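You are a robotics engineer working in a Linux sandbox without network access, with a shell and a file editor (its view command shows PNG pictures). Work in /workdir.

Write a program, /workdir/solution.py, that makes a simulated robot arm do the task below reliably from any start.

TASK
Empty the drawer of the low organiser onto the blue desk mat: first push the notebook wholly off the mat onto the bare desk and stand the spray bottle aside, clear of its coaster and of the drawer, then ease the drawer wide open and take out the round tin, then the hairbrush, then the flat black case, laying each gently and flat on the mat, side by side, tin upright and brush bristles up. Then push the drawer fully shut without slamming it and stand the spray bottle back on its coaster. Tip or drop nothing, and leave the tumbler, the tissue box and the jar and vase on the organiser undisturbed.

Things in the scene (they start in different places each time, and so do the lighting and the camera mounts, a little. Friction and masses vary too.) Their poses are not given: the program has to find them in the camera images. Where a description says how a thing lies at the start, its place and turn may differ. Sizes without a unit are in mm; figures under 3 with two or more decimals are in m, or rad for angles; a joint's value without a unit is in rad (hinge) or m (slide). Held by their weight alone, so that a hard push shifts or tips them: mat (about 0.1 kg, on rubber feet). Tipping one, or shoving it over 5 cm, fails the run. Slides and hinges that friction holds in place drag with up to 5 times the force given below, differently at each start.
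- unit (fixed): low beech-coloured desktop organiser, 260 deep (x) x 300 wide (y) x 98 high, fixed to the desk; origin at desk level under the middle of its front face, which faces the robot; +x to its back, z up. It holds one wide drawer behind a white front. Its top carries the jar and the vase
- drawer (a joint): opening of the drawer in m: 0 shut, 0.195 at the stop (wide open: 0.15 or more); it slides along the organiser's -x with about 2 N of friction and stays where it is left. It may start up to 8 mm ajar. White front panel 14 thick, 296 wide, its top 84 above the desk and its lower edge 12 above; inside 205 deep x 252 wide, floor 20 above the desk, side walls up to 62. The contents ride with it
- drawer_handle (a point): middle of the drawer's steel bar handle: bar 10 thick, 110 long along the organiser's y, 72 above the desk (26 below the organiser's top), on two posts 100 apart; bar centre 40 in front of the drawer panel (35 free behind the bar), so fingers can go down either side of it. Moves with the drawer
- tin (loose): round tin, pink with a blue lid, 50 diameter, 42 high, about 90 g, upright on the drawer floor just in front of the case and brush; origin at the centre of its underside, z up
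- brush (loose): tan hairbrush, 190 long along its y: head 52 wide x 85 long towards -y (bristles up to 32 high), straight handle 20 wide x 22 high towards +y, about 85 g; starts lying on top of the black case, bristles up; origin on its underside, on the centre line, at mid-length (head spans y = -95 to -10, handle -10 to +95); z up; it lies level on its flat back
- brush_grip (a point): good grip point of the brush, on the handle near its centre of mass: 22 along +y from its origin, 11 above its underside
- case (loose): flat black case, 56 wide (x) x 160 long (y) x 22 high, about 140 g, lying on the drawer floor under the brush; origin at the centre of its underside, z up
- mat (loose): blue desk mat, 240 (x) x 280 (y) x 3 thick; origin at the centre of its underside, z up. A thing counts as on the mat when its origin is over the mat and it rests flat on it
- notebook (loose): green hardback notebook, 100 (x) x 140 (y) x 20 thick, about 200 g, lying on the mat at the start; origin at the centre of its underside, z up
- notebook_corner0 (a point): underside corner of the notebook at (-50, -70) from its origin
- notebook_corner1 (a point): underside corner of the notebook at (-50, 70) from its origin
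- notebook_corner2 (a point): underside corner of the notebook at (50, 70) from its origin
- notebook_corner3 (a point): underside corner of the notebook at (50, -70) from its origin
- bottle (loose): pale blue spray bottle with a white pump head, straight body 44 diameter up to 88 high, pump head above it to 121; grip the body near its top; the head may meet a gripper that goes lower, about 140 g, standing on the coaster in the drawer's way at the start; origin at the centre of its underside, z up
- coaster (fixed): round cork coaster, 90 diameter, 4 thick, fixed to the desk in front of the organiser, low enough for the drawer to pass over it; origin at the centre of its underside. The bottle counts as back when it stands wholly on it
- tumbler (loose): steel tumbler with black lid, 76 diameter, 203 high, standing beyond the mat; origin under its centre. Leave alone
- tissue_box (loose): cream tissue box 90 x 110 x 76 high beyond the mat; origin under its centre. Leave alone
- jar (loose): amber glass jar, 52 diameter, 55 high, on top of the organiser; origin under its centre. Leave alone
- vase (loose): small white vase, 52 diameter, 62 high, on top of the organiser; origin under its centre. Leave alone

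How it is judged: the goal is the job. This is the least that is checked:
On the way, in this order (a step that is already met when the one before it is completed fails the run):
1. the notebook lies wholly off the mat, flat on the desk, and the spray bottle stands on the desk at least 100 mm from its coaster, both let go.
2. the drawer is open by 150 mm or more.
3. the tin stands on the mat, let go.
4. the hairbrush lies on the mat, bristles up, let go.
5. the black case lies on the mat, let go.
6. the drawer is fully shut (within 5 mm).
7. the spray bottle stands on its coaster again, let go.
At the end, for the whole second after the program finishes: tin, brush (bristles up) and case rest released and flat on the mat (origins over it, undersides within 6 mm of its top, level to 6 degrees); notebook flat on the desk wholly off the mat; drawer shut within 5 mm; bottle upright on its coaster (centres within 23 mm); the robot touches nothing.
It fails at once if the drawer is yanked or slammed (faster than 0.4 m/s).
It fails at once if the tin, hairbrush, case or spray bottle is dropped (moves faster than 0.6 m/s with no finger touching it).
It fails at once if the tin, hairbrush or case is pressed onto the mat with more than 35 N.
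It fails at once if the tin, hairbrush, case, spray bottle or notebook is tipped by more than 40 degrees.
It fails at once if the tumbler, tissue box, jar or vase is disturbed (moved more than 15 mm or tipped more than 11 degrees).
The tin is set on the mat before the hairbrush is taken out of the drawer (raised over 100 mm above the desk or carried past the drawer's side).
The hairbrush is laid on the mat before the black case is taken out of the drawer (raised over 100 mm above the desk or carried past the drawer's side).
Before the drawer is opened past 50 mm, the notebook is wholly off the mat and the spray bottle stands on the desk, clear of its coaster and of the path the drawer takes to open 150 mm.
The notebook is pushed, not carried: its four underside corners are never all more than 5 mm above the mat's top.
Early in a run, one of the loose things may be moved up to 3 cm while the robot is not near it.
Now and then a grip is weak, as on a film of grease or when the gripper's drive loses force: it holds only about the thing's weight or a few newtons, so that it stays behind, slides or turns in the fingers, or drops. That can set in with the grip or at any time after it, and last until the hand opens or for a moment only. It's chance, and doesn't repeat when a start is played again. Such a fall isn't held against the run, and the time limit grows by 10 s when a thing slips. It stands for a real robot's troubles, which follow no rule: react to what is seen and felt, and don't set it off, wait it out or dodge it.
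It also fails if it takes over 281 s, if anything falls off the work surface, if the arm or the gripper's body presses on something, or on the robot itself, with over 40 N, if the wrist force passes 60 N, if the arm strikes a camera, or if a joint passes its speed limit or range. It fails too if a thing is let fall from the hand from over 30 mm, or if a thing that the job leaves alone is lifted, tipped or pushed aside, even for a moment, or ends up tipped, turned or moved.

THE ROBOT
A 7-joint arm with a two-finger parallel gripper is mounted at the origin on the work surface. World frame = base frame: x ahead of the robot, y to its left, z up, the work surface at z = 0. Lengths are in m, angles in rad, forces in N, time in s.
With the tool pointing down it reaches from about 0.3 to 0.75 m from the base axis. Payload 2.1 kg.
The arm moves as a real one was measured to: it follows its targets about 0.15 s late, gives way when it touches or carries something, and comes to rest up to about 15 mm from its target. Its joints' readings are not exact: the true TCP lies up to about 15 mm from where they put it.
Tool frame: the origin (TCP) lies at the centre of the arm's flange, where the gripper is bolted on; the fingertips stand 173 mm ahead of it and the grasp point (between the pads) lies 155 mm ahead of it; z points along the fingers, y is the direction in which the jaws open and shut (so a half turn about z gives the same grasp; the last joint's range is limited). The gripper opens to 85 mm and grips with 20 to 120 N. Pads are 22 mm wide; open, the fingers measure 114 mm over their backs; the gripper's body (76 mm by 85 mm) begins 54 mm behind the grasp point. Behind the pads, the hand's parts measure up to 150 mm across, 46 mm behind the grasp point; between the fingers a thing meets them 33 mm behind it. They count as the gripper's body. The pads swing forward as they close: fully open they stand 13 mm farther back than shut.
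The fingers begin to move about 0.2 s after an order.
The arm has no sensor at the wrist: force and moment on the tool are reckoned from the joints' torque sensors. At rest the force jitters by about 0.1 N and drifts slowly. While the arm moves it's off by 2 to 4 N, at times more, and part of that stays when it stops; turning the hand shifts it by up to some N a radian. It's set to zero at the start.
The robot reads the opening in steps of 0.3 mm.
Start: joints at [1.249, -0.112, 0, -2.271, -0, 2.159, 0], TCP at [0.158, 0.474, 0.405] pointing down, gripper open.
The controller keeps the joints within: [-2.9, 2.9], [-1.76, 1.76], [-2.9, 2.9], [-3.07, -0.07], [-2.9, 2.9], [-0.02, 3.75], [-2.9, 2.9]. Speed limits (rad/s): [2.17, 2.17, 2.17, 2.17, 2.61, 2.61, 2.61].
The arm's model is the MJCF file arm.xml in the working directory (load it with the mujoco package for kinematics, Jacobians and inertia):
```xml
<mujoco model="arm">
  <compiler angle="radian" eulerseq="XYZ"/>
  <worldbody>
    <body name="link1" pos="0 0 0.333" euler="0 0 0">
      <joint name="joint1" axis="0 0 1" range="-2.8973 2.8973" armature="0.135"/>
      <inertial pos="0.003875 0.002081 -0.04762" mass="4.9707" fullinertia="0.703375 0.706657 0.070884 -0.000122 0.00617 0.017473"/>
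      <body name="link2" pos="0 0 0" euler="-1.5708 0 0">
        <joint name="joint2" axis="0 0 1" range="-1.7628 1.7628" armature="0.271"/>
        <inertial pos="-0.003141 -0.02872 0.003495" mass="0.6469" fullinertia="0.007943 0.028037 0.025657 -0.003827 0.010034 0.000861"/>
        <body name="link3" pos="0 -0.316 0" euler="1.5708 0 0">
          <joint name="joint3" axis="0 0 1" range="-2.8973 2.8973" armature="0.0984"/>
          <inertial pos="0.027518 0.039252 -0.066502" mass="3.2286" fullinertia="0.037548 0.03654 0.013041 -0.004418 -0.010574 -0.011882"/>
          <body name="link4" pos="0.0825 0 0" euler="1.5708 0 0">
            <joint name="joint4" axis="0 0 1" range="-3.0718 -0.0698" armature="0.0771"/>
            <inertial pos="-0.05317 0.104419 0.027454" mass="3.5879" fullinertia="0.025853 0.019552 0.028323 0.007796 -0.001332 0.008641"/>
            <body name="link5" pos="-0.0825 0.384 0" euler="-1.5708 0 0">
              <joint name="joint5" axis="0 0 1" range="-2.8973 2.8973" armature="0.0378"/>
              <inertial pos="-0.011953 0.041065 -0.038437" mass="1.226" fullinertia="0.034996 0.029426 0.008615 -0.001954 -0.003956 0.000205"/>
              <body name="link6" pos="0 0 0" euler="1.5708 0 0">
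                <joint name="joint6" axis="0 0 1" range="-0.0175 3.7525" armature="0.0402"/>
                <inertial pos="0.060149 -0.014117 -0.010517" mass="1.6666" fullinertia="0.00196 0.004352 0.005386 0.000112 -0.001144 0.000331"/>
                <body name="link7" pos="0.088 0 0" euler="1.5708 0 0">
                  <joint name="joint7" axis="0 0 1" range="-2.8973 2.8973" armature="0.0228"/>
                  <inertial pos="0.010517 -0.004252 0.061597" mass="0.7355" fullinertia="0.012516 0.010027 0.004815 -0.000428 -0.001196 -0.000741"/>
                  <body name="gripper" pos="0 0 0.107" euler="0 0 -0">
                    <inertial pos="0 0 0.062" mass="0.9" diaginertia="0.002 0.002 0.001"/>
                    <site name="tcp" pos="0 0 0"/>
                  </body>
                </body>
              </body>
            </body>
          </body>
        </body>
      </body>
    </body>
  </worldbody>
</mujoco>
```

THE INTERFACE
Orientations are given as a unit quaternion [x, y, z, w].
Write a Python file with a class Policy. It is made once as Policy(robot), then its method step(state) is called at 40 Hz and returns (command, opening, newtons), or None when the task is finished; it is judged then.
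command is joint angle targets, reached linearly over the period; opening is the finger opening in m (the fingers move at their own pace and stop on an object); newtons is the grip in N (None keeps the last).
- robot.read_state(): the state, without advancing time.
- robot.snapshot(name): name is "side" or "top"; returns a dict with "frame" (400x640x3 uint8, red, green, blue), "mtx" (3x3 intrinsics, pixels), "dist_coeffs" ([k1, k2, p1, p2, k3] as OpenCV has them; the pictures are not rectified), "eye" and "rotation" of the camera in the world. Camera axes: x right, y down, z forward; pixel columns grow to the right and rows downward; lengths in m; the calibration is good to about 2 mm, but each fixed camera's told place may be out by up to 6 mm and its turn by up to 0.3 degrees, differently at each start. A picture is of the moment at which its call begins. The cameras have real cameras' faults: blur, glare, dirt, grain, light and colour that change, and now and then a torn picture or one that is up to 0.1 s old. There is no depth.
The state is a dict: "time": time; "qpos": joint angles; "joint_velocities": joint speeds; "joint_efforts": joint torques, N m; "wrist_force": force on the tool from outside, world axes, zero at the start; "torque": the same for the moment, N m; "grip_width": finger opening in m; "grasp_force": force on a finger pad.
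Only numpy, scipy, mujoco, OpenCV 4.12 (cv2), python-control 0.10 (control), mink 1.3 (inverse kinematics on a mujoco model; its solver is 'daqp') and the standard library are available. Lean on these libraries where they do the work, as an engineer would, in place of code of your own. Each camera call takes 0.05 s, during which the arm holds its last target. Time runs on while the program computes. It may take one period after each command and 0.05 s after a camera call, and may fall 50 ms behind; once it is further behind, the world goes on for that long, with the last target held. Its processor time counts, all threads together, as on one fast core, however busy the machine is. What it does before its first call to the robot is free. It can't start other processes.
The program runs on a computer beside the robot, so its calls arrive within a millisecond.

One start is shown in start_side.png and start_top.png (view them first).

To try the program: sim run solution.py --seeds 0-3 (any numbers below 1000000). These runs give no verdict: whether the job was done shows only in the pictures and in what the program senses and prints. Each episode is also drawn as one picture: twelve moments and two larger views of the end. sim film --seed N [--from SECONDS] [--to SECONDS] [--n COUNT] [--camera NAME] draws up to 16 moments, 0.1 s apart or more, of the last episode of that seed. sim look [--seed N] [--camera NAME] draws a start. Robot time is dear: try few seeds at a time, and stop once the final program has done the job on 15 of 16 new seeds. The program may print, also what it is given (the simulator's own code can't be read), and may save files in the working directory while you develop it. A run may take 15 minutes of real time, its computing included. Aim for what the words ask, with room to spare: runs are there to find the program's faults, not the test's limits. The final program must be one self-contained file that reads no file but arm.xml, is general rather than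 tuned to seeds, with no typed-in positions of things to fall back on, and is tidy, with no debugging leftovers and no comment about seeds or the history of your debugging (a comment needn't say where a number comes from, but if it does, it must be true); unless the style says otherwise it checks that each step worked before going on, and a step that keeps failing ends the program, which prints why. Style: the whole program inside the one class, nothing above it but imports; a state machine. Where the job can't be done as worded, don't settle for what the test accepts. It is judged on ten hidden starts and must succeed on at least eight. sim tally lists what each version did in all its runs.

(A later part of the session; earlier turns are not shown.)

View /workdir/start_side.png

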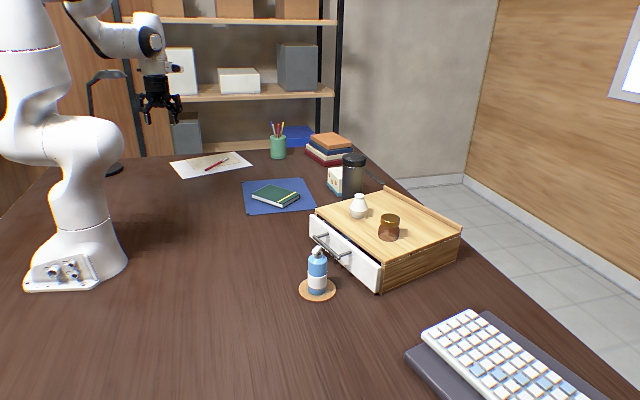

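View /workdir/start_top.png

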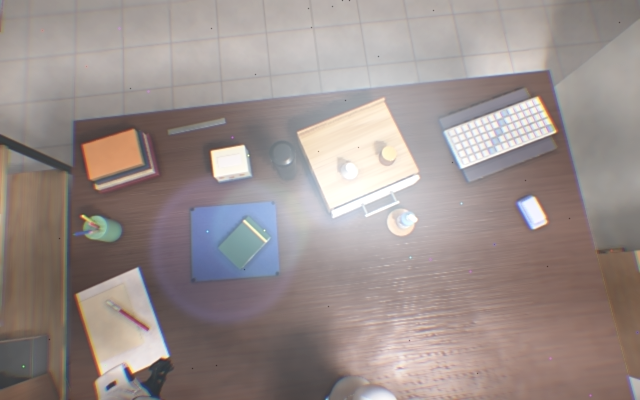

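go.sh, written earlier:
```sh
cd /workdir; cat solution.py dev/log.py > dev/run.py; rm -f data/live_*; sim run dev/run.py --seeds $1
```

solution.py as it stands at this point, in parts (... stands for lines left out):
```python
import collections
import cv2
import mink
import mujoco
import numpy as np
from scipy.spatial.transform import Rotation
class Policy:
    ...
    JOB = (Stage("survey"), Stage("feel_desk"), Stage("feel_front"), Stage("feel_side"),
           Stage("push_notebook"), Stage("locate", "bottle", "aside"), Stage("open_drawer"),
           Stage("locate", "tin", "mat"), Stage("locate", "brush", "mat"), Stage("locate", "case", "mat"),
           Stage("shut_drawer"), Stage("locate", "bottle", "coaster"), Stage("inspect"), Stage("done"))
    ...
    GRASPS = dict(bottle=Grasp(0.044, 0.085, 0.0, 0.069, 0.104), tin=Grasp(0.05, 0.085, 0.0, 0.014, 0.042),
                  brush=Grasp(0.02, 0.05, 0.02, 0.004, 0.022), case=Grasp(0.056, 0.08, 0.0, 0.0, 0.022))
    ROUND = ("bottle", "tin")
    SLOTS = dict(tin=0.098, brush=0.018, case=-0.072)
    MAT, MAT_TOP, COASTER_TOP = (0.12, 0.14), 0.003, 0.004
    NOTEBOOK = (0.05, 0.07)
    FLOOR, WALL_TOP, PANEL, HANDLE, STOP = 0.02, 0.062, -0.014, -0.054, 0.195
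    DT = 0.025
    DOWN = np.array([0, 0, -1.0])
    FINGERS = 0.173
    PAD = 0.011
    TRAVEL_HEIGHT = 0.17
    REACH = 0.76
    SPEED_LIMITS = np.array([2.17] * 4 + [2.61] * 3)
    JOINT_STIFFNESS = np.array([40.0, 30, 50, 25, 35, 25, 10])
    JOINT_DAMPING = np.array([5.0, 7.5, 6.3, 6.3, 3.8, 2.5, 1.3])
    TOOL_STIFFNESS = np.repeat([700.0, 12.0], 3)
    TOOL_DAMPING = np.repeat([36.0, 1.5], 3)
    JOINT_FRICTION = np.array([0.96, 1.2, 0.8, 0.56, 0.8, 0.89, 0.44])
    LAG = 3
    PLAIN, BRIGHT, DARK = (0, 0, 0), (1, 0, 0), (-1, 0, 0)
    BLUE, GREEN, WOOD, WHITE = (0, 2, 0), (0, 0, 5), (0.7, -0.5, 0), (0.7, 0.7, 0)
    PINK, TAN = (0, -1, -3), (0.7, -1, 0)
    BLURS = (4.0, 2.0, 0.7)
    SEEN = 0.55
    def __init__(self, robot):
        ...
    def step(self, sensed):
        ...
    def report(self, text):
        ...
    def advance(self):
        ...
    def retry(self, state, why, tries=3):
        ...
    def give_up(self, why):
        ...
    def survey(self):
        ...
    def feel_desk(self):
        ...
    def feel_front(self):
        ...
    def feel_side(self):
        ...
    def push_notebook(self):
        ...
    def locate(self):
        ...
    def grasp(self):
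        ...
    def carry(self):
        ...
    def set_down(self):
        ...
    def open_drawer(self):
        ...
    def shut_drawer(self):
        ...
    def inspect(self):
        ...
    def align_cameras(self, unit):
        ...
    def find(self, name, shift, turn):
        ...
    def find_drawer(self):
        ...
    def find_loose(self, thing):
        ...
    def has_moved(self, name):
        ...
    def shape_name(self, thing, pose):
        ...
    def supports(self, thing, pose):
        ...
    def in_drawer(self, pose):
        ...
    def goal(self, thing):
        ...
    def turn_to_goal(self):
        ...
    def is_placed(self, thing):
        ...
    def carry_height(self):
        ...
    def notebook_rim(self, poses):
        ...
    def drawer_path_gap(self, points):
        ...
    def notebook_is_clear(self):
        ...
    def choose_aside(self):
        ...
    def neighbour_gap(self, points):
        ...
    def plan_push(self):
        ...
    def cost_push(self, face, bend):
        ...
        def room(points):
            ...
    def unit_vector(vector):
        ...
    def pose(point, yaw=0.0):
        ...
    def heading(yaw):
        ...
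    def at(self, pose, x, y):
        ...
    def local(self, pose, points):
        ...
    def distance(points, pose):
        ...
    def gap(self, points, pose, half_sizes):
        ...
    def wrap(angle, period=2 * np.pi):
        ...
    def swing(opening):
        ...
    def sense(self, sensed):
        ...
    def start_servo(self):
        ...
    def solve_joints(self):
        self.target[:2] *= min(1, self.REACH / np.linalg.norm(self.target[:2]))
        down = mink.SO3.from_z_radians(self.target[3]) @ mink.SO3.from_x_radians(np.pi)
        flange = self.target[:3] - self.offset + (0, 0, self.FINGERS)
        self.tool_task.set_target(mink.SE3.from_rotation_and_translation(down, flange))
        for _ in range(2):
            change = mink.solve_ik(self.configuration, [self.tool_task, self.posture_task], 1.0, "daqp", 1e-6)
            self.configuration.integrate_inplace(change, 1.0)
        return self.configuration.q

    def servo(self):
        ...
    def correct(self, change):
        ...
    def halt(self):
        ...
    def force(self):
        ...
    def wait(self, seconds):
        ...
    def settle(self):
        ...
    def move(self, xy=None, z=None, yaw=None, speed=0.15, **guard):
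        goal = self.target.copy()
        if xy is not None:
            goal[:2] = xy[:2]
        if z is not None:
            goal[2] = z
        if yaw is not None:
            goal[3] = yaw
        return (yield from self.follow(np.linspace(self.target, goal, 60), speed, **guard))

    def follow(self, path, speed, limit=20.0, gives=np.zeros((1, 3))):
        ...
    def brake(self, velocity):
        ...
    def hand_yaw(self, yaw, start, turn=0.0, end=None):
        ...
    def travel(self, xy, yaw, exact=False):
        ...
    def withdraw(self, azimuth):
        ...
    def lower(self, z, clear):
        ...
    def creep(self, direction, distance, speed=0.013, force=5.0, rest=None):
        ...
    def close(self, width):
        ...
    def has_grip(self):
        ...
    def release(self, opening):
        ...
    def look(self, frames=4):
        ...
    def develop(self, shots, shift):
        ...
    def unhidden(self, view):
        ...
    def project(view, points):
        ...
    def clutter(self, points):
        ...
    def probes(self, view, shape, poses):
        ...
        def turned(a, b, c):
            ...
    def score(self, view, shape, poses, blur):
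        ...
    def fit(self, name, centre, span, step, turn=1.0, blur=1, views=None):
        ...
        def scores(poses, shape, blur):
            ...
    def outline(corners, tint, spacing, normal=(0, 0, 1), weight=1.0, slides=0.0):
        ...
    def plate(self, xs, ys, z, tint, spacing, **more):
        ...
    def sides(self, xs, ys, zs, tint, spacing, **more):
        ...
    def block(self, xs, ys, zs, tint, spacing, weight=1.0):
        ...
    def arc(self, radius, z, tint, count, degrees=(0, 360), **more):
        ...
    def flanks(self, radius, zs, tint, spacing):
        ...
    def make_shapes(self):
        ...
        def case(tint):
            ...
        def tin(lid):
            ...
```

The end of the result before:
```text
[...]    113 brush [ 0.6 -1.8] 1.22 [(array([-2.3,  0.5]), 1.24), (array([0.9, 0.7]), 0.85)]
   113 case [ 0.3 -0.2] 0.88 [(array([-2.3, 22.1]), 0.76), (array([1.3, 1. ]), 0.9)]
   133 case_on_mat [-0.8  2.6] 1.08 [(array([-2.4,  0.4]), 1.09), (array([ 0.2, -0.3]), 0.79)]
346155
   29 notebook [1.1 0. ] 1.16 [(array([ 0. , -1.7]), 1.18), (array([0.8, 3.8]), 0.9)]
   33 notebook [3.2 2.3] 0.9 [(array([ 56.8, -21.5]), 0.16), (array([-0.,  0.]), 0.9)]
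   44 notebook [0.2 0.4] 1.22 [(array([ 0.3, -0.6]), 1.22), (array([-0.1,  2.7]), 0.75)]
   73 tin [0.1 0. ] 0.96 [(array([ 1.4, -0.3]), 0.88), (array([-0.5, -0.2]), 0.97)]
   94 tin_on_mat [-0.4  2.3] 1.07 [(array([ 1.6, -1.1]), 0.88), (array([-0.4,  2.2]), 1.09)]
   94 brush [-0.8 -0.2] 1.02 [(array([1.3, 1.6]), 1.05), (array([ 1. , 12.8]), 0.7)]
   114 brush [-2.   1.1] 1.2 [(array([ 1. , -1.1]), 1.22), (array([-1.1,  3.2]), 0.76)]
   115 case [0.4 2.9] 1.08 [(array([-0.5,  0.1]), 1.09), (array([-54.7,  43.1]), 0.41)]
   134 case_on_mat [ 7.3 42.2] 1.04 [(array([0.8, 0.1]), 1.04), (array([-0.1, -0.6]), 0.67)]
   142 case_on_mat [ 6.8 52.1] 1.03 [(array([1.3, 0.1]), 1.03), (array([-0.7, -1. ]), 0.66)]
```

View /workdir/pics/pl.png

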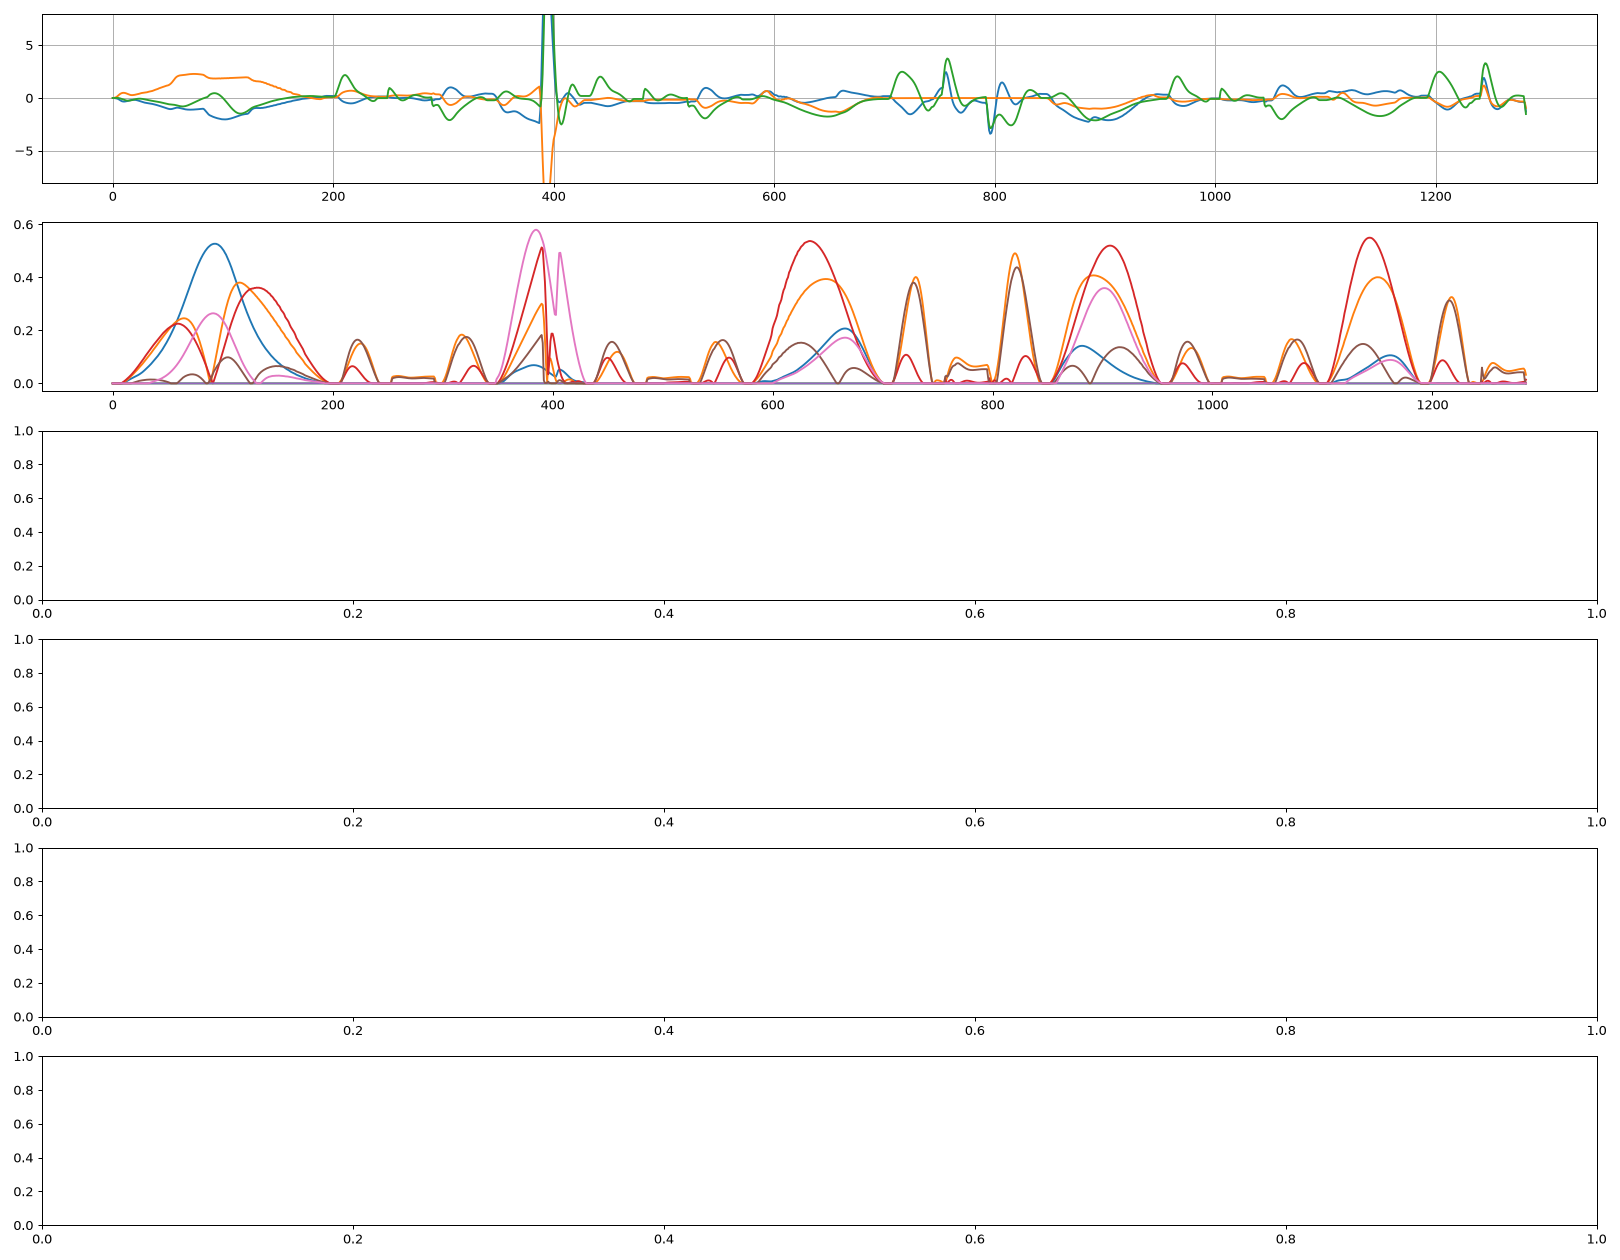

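```bash
cd /workdir; python3 - <<'E'
exec(open('dev/ed.py').read())
rep('''        self.target[:2] *= min(1, self.REACH / np.linalg.norm(self.target[:2]))
''','')
rep('goal[:2] = xy[:2]','goal[:2] = xy[:2] * min(1, self.REACH / np.linalg.norm(xy[:2]))')
save()
E
mkdir -p data/old; mv data/live_* data/old; rm data/run_*; bash dev/go.sh 3-6;  bash dev/go.sh 11
```

```text
seed 3: ran (174.92 s, 2.52 s of it while the program computed)
  peaks (forces smoothed over 0.04 s; joint_speed as a share of its limit): {'wrist_N': 20.6, 'joint_speed': 0.63}
  printed:
    LOG 359184
      11.0 s  feel_desk: the fingertips are [ 0.   0.  -6.9] mm from where the joints put them
      18.9 s  feel_front: the fingertips are [-7.2 -1.8 -6.9] mm from where the joints put them
      26.8 s  feel_side: the fingertips are [-7.  -2.5 -6.9] mm from where the joints put them
      30.7 s  push_notebook:    [notebook gap -97 mat [ 0.554  0.113 -0.051]]
      44.6 s  push_notebook:    [notebook gap 36 mat [ 0.554  0.113 -0.051]]
      45.4 s  locate:    [bottle in unit [-105.   18.] z 0.004 yaw -0.247 score 1.03]
      56.9 s  set_down: down at 0.4
      62.8 s  locate:    [bottle off goal [4.1 1.2] yaw 0.000 score 0.97]
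      62.8 s  locate: the bottle is in place
      77.8 s  open_drawer:    [drawer 0.1949 score 1.03]
      78.5 s  locate:    [tin in unit [-159.   28.] z 0.020 yaw 0.000 score 0.74]
      94.5 s  set_down: down at 0.8
      99.3 s  locate:    [tin off goal [-0.9 -8. ] yaw 0.000 score 0.89]
      99.3 s  locate: the tin is in place
     100.1 s  locate:    [brush in unit [-101.   -7.] z 0.042 yaw 0.035 score 1.00]
     114.9 s  set_down: down at 1.7
     119.5 s  locate:    [brush off goal [-0.8 -3.3] yaw -0.008 score 1.26]
     119.5 s  locate: the brush is in place
     120.3 s  locate:    [case in unit [-99.  -1.] z 0.020 yaw 0.041 score 1.04]
     135.5 s  set_down: down at 0.9
     140.1 s  locate:    [case off goal [-3.7 -5.8] yaw -0.029 score 1.06]
     140.1 s  locate: the case is in place
     150.6 s  shut_drawer: shut at 0.6
     154.6 s  shut_drawer:    [drawer 0.0016 score 0.89]
     155.4 s  locate:    [bottle in unit [-356. -225.] z 0.000 yaw -0.247 score 0.98]
     167.9 s  set_down: down at -1.4
     172.7 s  locate:    [bottle off goal [-3.2 -1.4] yaw 0.000 score 1.01]
     172.7 s  locate: the bottle is in place
     173.3 s  inspect:    [notebook gap 36 mat [ 0.554  0.113 -0.047]]
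     173.3 s  inspect: the job is done
seed 4: ran (167.97 s, 2.44 s of it while the program computed)
  peaks (forces smoothed over 0.04 s; joint_speed as a share of its limit): {'wrist_N': 21.35, 'joint_speed': 0.67}
  printed:
    LOG 335781
      10.3 s  feel_desk: the fingertips are [ 0.   0.  -6.7] mm from where the joints put them
      18.9 s  feel_front: the fingertips are [-12.4  -3.4  -6.7] mm from where the joints put them
      26.5 s  feel_side: the fingertips are [-13.3  -0.3  -6.7] mm from where the joints put them
      30.6 s  push_notebook:    [notebook gap -114 mat [ 0.474  0.159 -0.   ]]
      45.6 s  push_notebook:    [notebook gap 35 mat [0.475 0.159 0.002]]
      46.4 s  locate:    [bottle in unit [-95. -36.] z 0.004 yaw -0.267 score 1.17]
      57.2 s  set_down: down at -0.0
      62.2 s  locate:    [bottle off goal [1.6 2.7] yaw 0.000 score 1.17]
      62.2 s  locate: the bottle is in place
      76.2 s  open_drawer:    [drawer 0.1919 score 1.11]
      77.0 s  locate:    [tin in unit [-151.   58.] z 0.020 yaw 0.000 score 0.88]
      90.8 s  set_down: down at 0.5
      95.5 s  locate:    [tin off goal [-1.1 -4.3] yaw 0.000 score 1.06]
      95.5 s  locate: the tin is in place
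      96.3 s  locate:    [brush in unit [-93.  19.] z 0.042 yaw 0.066 score 0.96]
     110.2 s  set_down: down at 1.1
     114.6 s  locate:    [brush off goal [-3.4 -2.5] yaw -0.010 score 1.26]
     114.6 s  locate: the brush is in place
     115.5 s  locate:    [case in unit [-91.  14.] z 0.020 yaw 0.076 score 1.02]
     130.1 s  set_down: down at 0.2
     134.5 s  locate:    [case off goal [-2.9 -2.4] yaw -0.013 score 1.09]
     134.5 s  locate: the case is in place
     145.2 s  shut_drawer: shut at -3.0
     149.7 s  shut_drawer:    [drawer -0.0021 score 1.06]
     150.4 s  locate:    [bottle in unit [-298. -223.] z 0.000 yaw -0.267 score 1.17]
     160.8 s  set_down: down at -0.5
     165.7 s  locate:    [bottle off goal [-3.2  2.1] yaw 0.000 score 1.19]
     165.7 s  locate: the bottle is in place
     166.4 s  inspect:    [notebook gap 32 mat [ 0.474  0.16  -0.011]]
     166.4 s  inspect: the job is done
seed 5: ran (94.9 s, 1.45 s of it while the program computed)
  peaks (forces smoothed over 0.04 s; joint_speed as a share of its limit): {'wrist_N': 14.31, 'joint_speed': 0.63}
  printed:
    LOG 344679
      10.2 s  feel_desk: the fingertips are [ 0.   0.  -6.6] mm from where the joints put them
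      17.9 s  feel_front: the fingertips are [-9.5 -2.1 -6.6] mm from where the joints put them
      26.1 s  feel_side: the fingertips are [-9.9  0.  -6.6] mm from where the joints put them
      30.0 s  push_notebook:    [notebook gap -120 mat [0.513 0.131 0.077]]
      43.8 s  push_notebook:    [notebook gap 35 mat [0.513 0.13  0.077]]
      44.6 s  locate:    [bottle in unit [-121.   28.] z 0.004 yaw -0.217 score 0.95]
      55.2 s  set_down: down at 13.4
      60.0 s  locate:    [bottle in unit [-251. -268.] z 0.000 yaw -0.217 score 0.61]
      65.9 s  grasp: the fingers did not close on the bottle
      71.2 s  locate:    [bottle in unit [-251. -268.] z 0.000 yaw -0.217 score 0.61]
      77.1 s  grasp: the fingers did not close on the bottle
      82.4 s  locate:    [bottle in unit [-251. -268.] z 0.000 yaw -0.217 score 0.60]
      88.2 s  grasp: the fingers did not close on the bottle
      93.6 s  locate:    [bottle in unit [-251. -268.] z 0.000 yaw -0.217 score 0.61]
      93.6 s  locate: giving up: can't get the bottle to its place
seed 6: ran (165.29 s, 3.37 s of it while the program computed)
  peaks (forces smoothed over 0.04 s; joint_speed as a share of its limit): {'wrist_N': 17.65, 'joint_speed': 0.65}
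  printed:
    LOG 371845
       9.8 s  feel_desk: the fingertips are [ 0.   0.  -6.4] mm from where the joints put them
      17.6 s  feel_front: the fingertips are [-8.4 -0.5 -6.4] mm from where the joints put them
      25.6 s  feel_side: the fingertips are [-8.2 -2.2 -6.4] mm from where the joints put them
      29.4 s  push_notebook:    [notebook gap -89 mat [0.594 0.169 0.1  ]]
      46.1 s  push_notebook:    [notebook gap 39 mat [0.594 0.169 0.1  ]]
      46.9 s  locate:    [bottle in unit [-125.   38.] z 0.004 yaw -0.064 score 1.17]
      56.8 s  set_down: down at 1.2
      61.5 s  locate:    [bottle off goal [0.5 1.9] yaw 0.000 score 1.24]
      61.5 s  locate: the bottle is in place
      75.2 s  open_drawer:    [drawer 0.1937 score 1.16]
      75.9 s  locate:    [tin in unit [-148.   39.] z 0.020 yaw 0.000 score 1.05]
      91.0 s  set_down: down at 2.5
      96.0 s  locate:    [tin off goal [-1.4 -3.9] yaw 0.000 score 1.14]
      96.0 s  locate: the tin is in place
      96.8 s  locate:    [brush in unit [-92.  -2.] z 0.042 yaw -0.054 score 0.97]
     110.6 s  set_down: down at 2.3
     115.5 s  locate:    [brush off goal [-5.8 -3. ] yaw 0.017 score 1.16]
     115.5 s  locate: the brush is in place
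     116.3 s  locate:    [case in unit [-88.   8.] z 0.020 yaw 0.037 score 1.03]
     130.3 s  set_down: down at 3.5
     135.0 s  locate: can't see the case standing or lying as it should; trying again
     137.1 s  locate:    [case in unit [ 39. 353.] z 0.003 yaw -1.638 score 0.70]
     141.9 s  grasp: met something on the way down to the case
     145.8 s  locate:    [case in unit [ 41. 353.] z 0.003 yaw -1.632 score 0.70]
     150.9 s  grasp: met something on the way down to the case
     154.8 s  locate:    [case in unit [ 42. 353.] z 0.003 yaw -1.629 score 0.72]
     159.9 s  grasp: met something on the way down to the case
     163.8 s  locate:    [case in unit [ 42. 353.] z 0.003 yaw -1.636 score 0.71]
     163.8 s  locate: giving up: can't get the case to its place
seed 3 drawn, picture: /workdir/pics/film_36_3.png
seed 4 drawn, picture: /workdir/pics/film_36_4.png
seed 5 drawn, picture: /workdir/pics/film_36_5.png
seed 6 drawn, picture: /workdir/pics/film_36_6.png
4 run
seed 11: ran (104.38 s, 2.13 s of it while the program computed)
  peaks (forces smoothed over 0.04 s; joint_speed as a share of its limit): {'wrist_N': 17.95, 'joint_speed': 0.59}
  printed:
    LOG 341687
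      10.2 s  feel_desk: the fingertips are [ 0.   0.  -6.6] mm from where the joints put them
      17.5 s  feel_front: the fingertips are [-3.  -0.6 -6.6] mm from where the joints put them
      25.2 s  feel_side: the fingertips are [-3.9  4.1 -6.6] mm from where the joints put them
      29.2 s  push_notebook:    [notebook gap -99 mat [0.514 0.118 0.045]]
      43.4 s  push_notebook:    [notebook gap 43 mat [0.514 0.118 0.044]]
      44.2 s  locate:    [bottle in unit [-118.   40.] z 0.004 yaw -0.188 score 1.17]
      54.6 s  set_down: down at 0.7
      59.5 s  locate:    [bottle off goal [1.7 1.1] yaw 0.000 score 1.17]
      59.5 s  locate: the bottle is in place
      73.4 s  open_drawer:    [drawer 0.1970 score 0.93]
      74.1 s  locate:    [tin in unit [-161.  -44.] z 0.020 yaw 0.000 score 0.76]
      88.8 s  set_down: down at 0.3
      93.5 s  locate:    [tin off goal [-4.5 -2.2] yaw 0.000 score 1.01]
      93.5 s  locate: the tin is in place
      94.3 s  locate: can't see the brush standing or lying as it should; trying again
      96.6 s  locate: can't see the brush standing or lying as it should; trying again
     100.3 s  locate: can't see the brush standing or lying as it should; trying again
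     102.9 s  locate: giving up: can't see the brush standing or lying as it should
seed 11 drawn, picture: /workdir/pics/film_37_11.png
1 run
```

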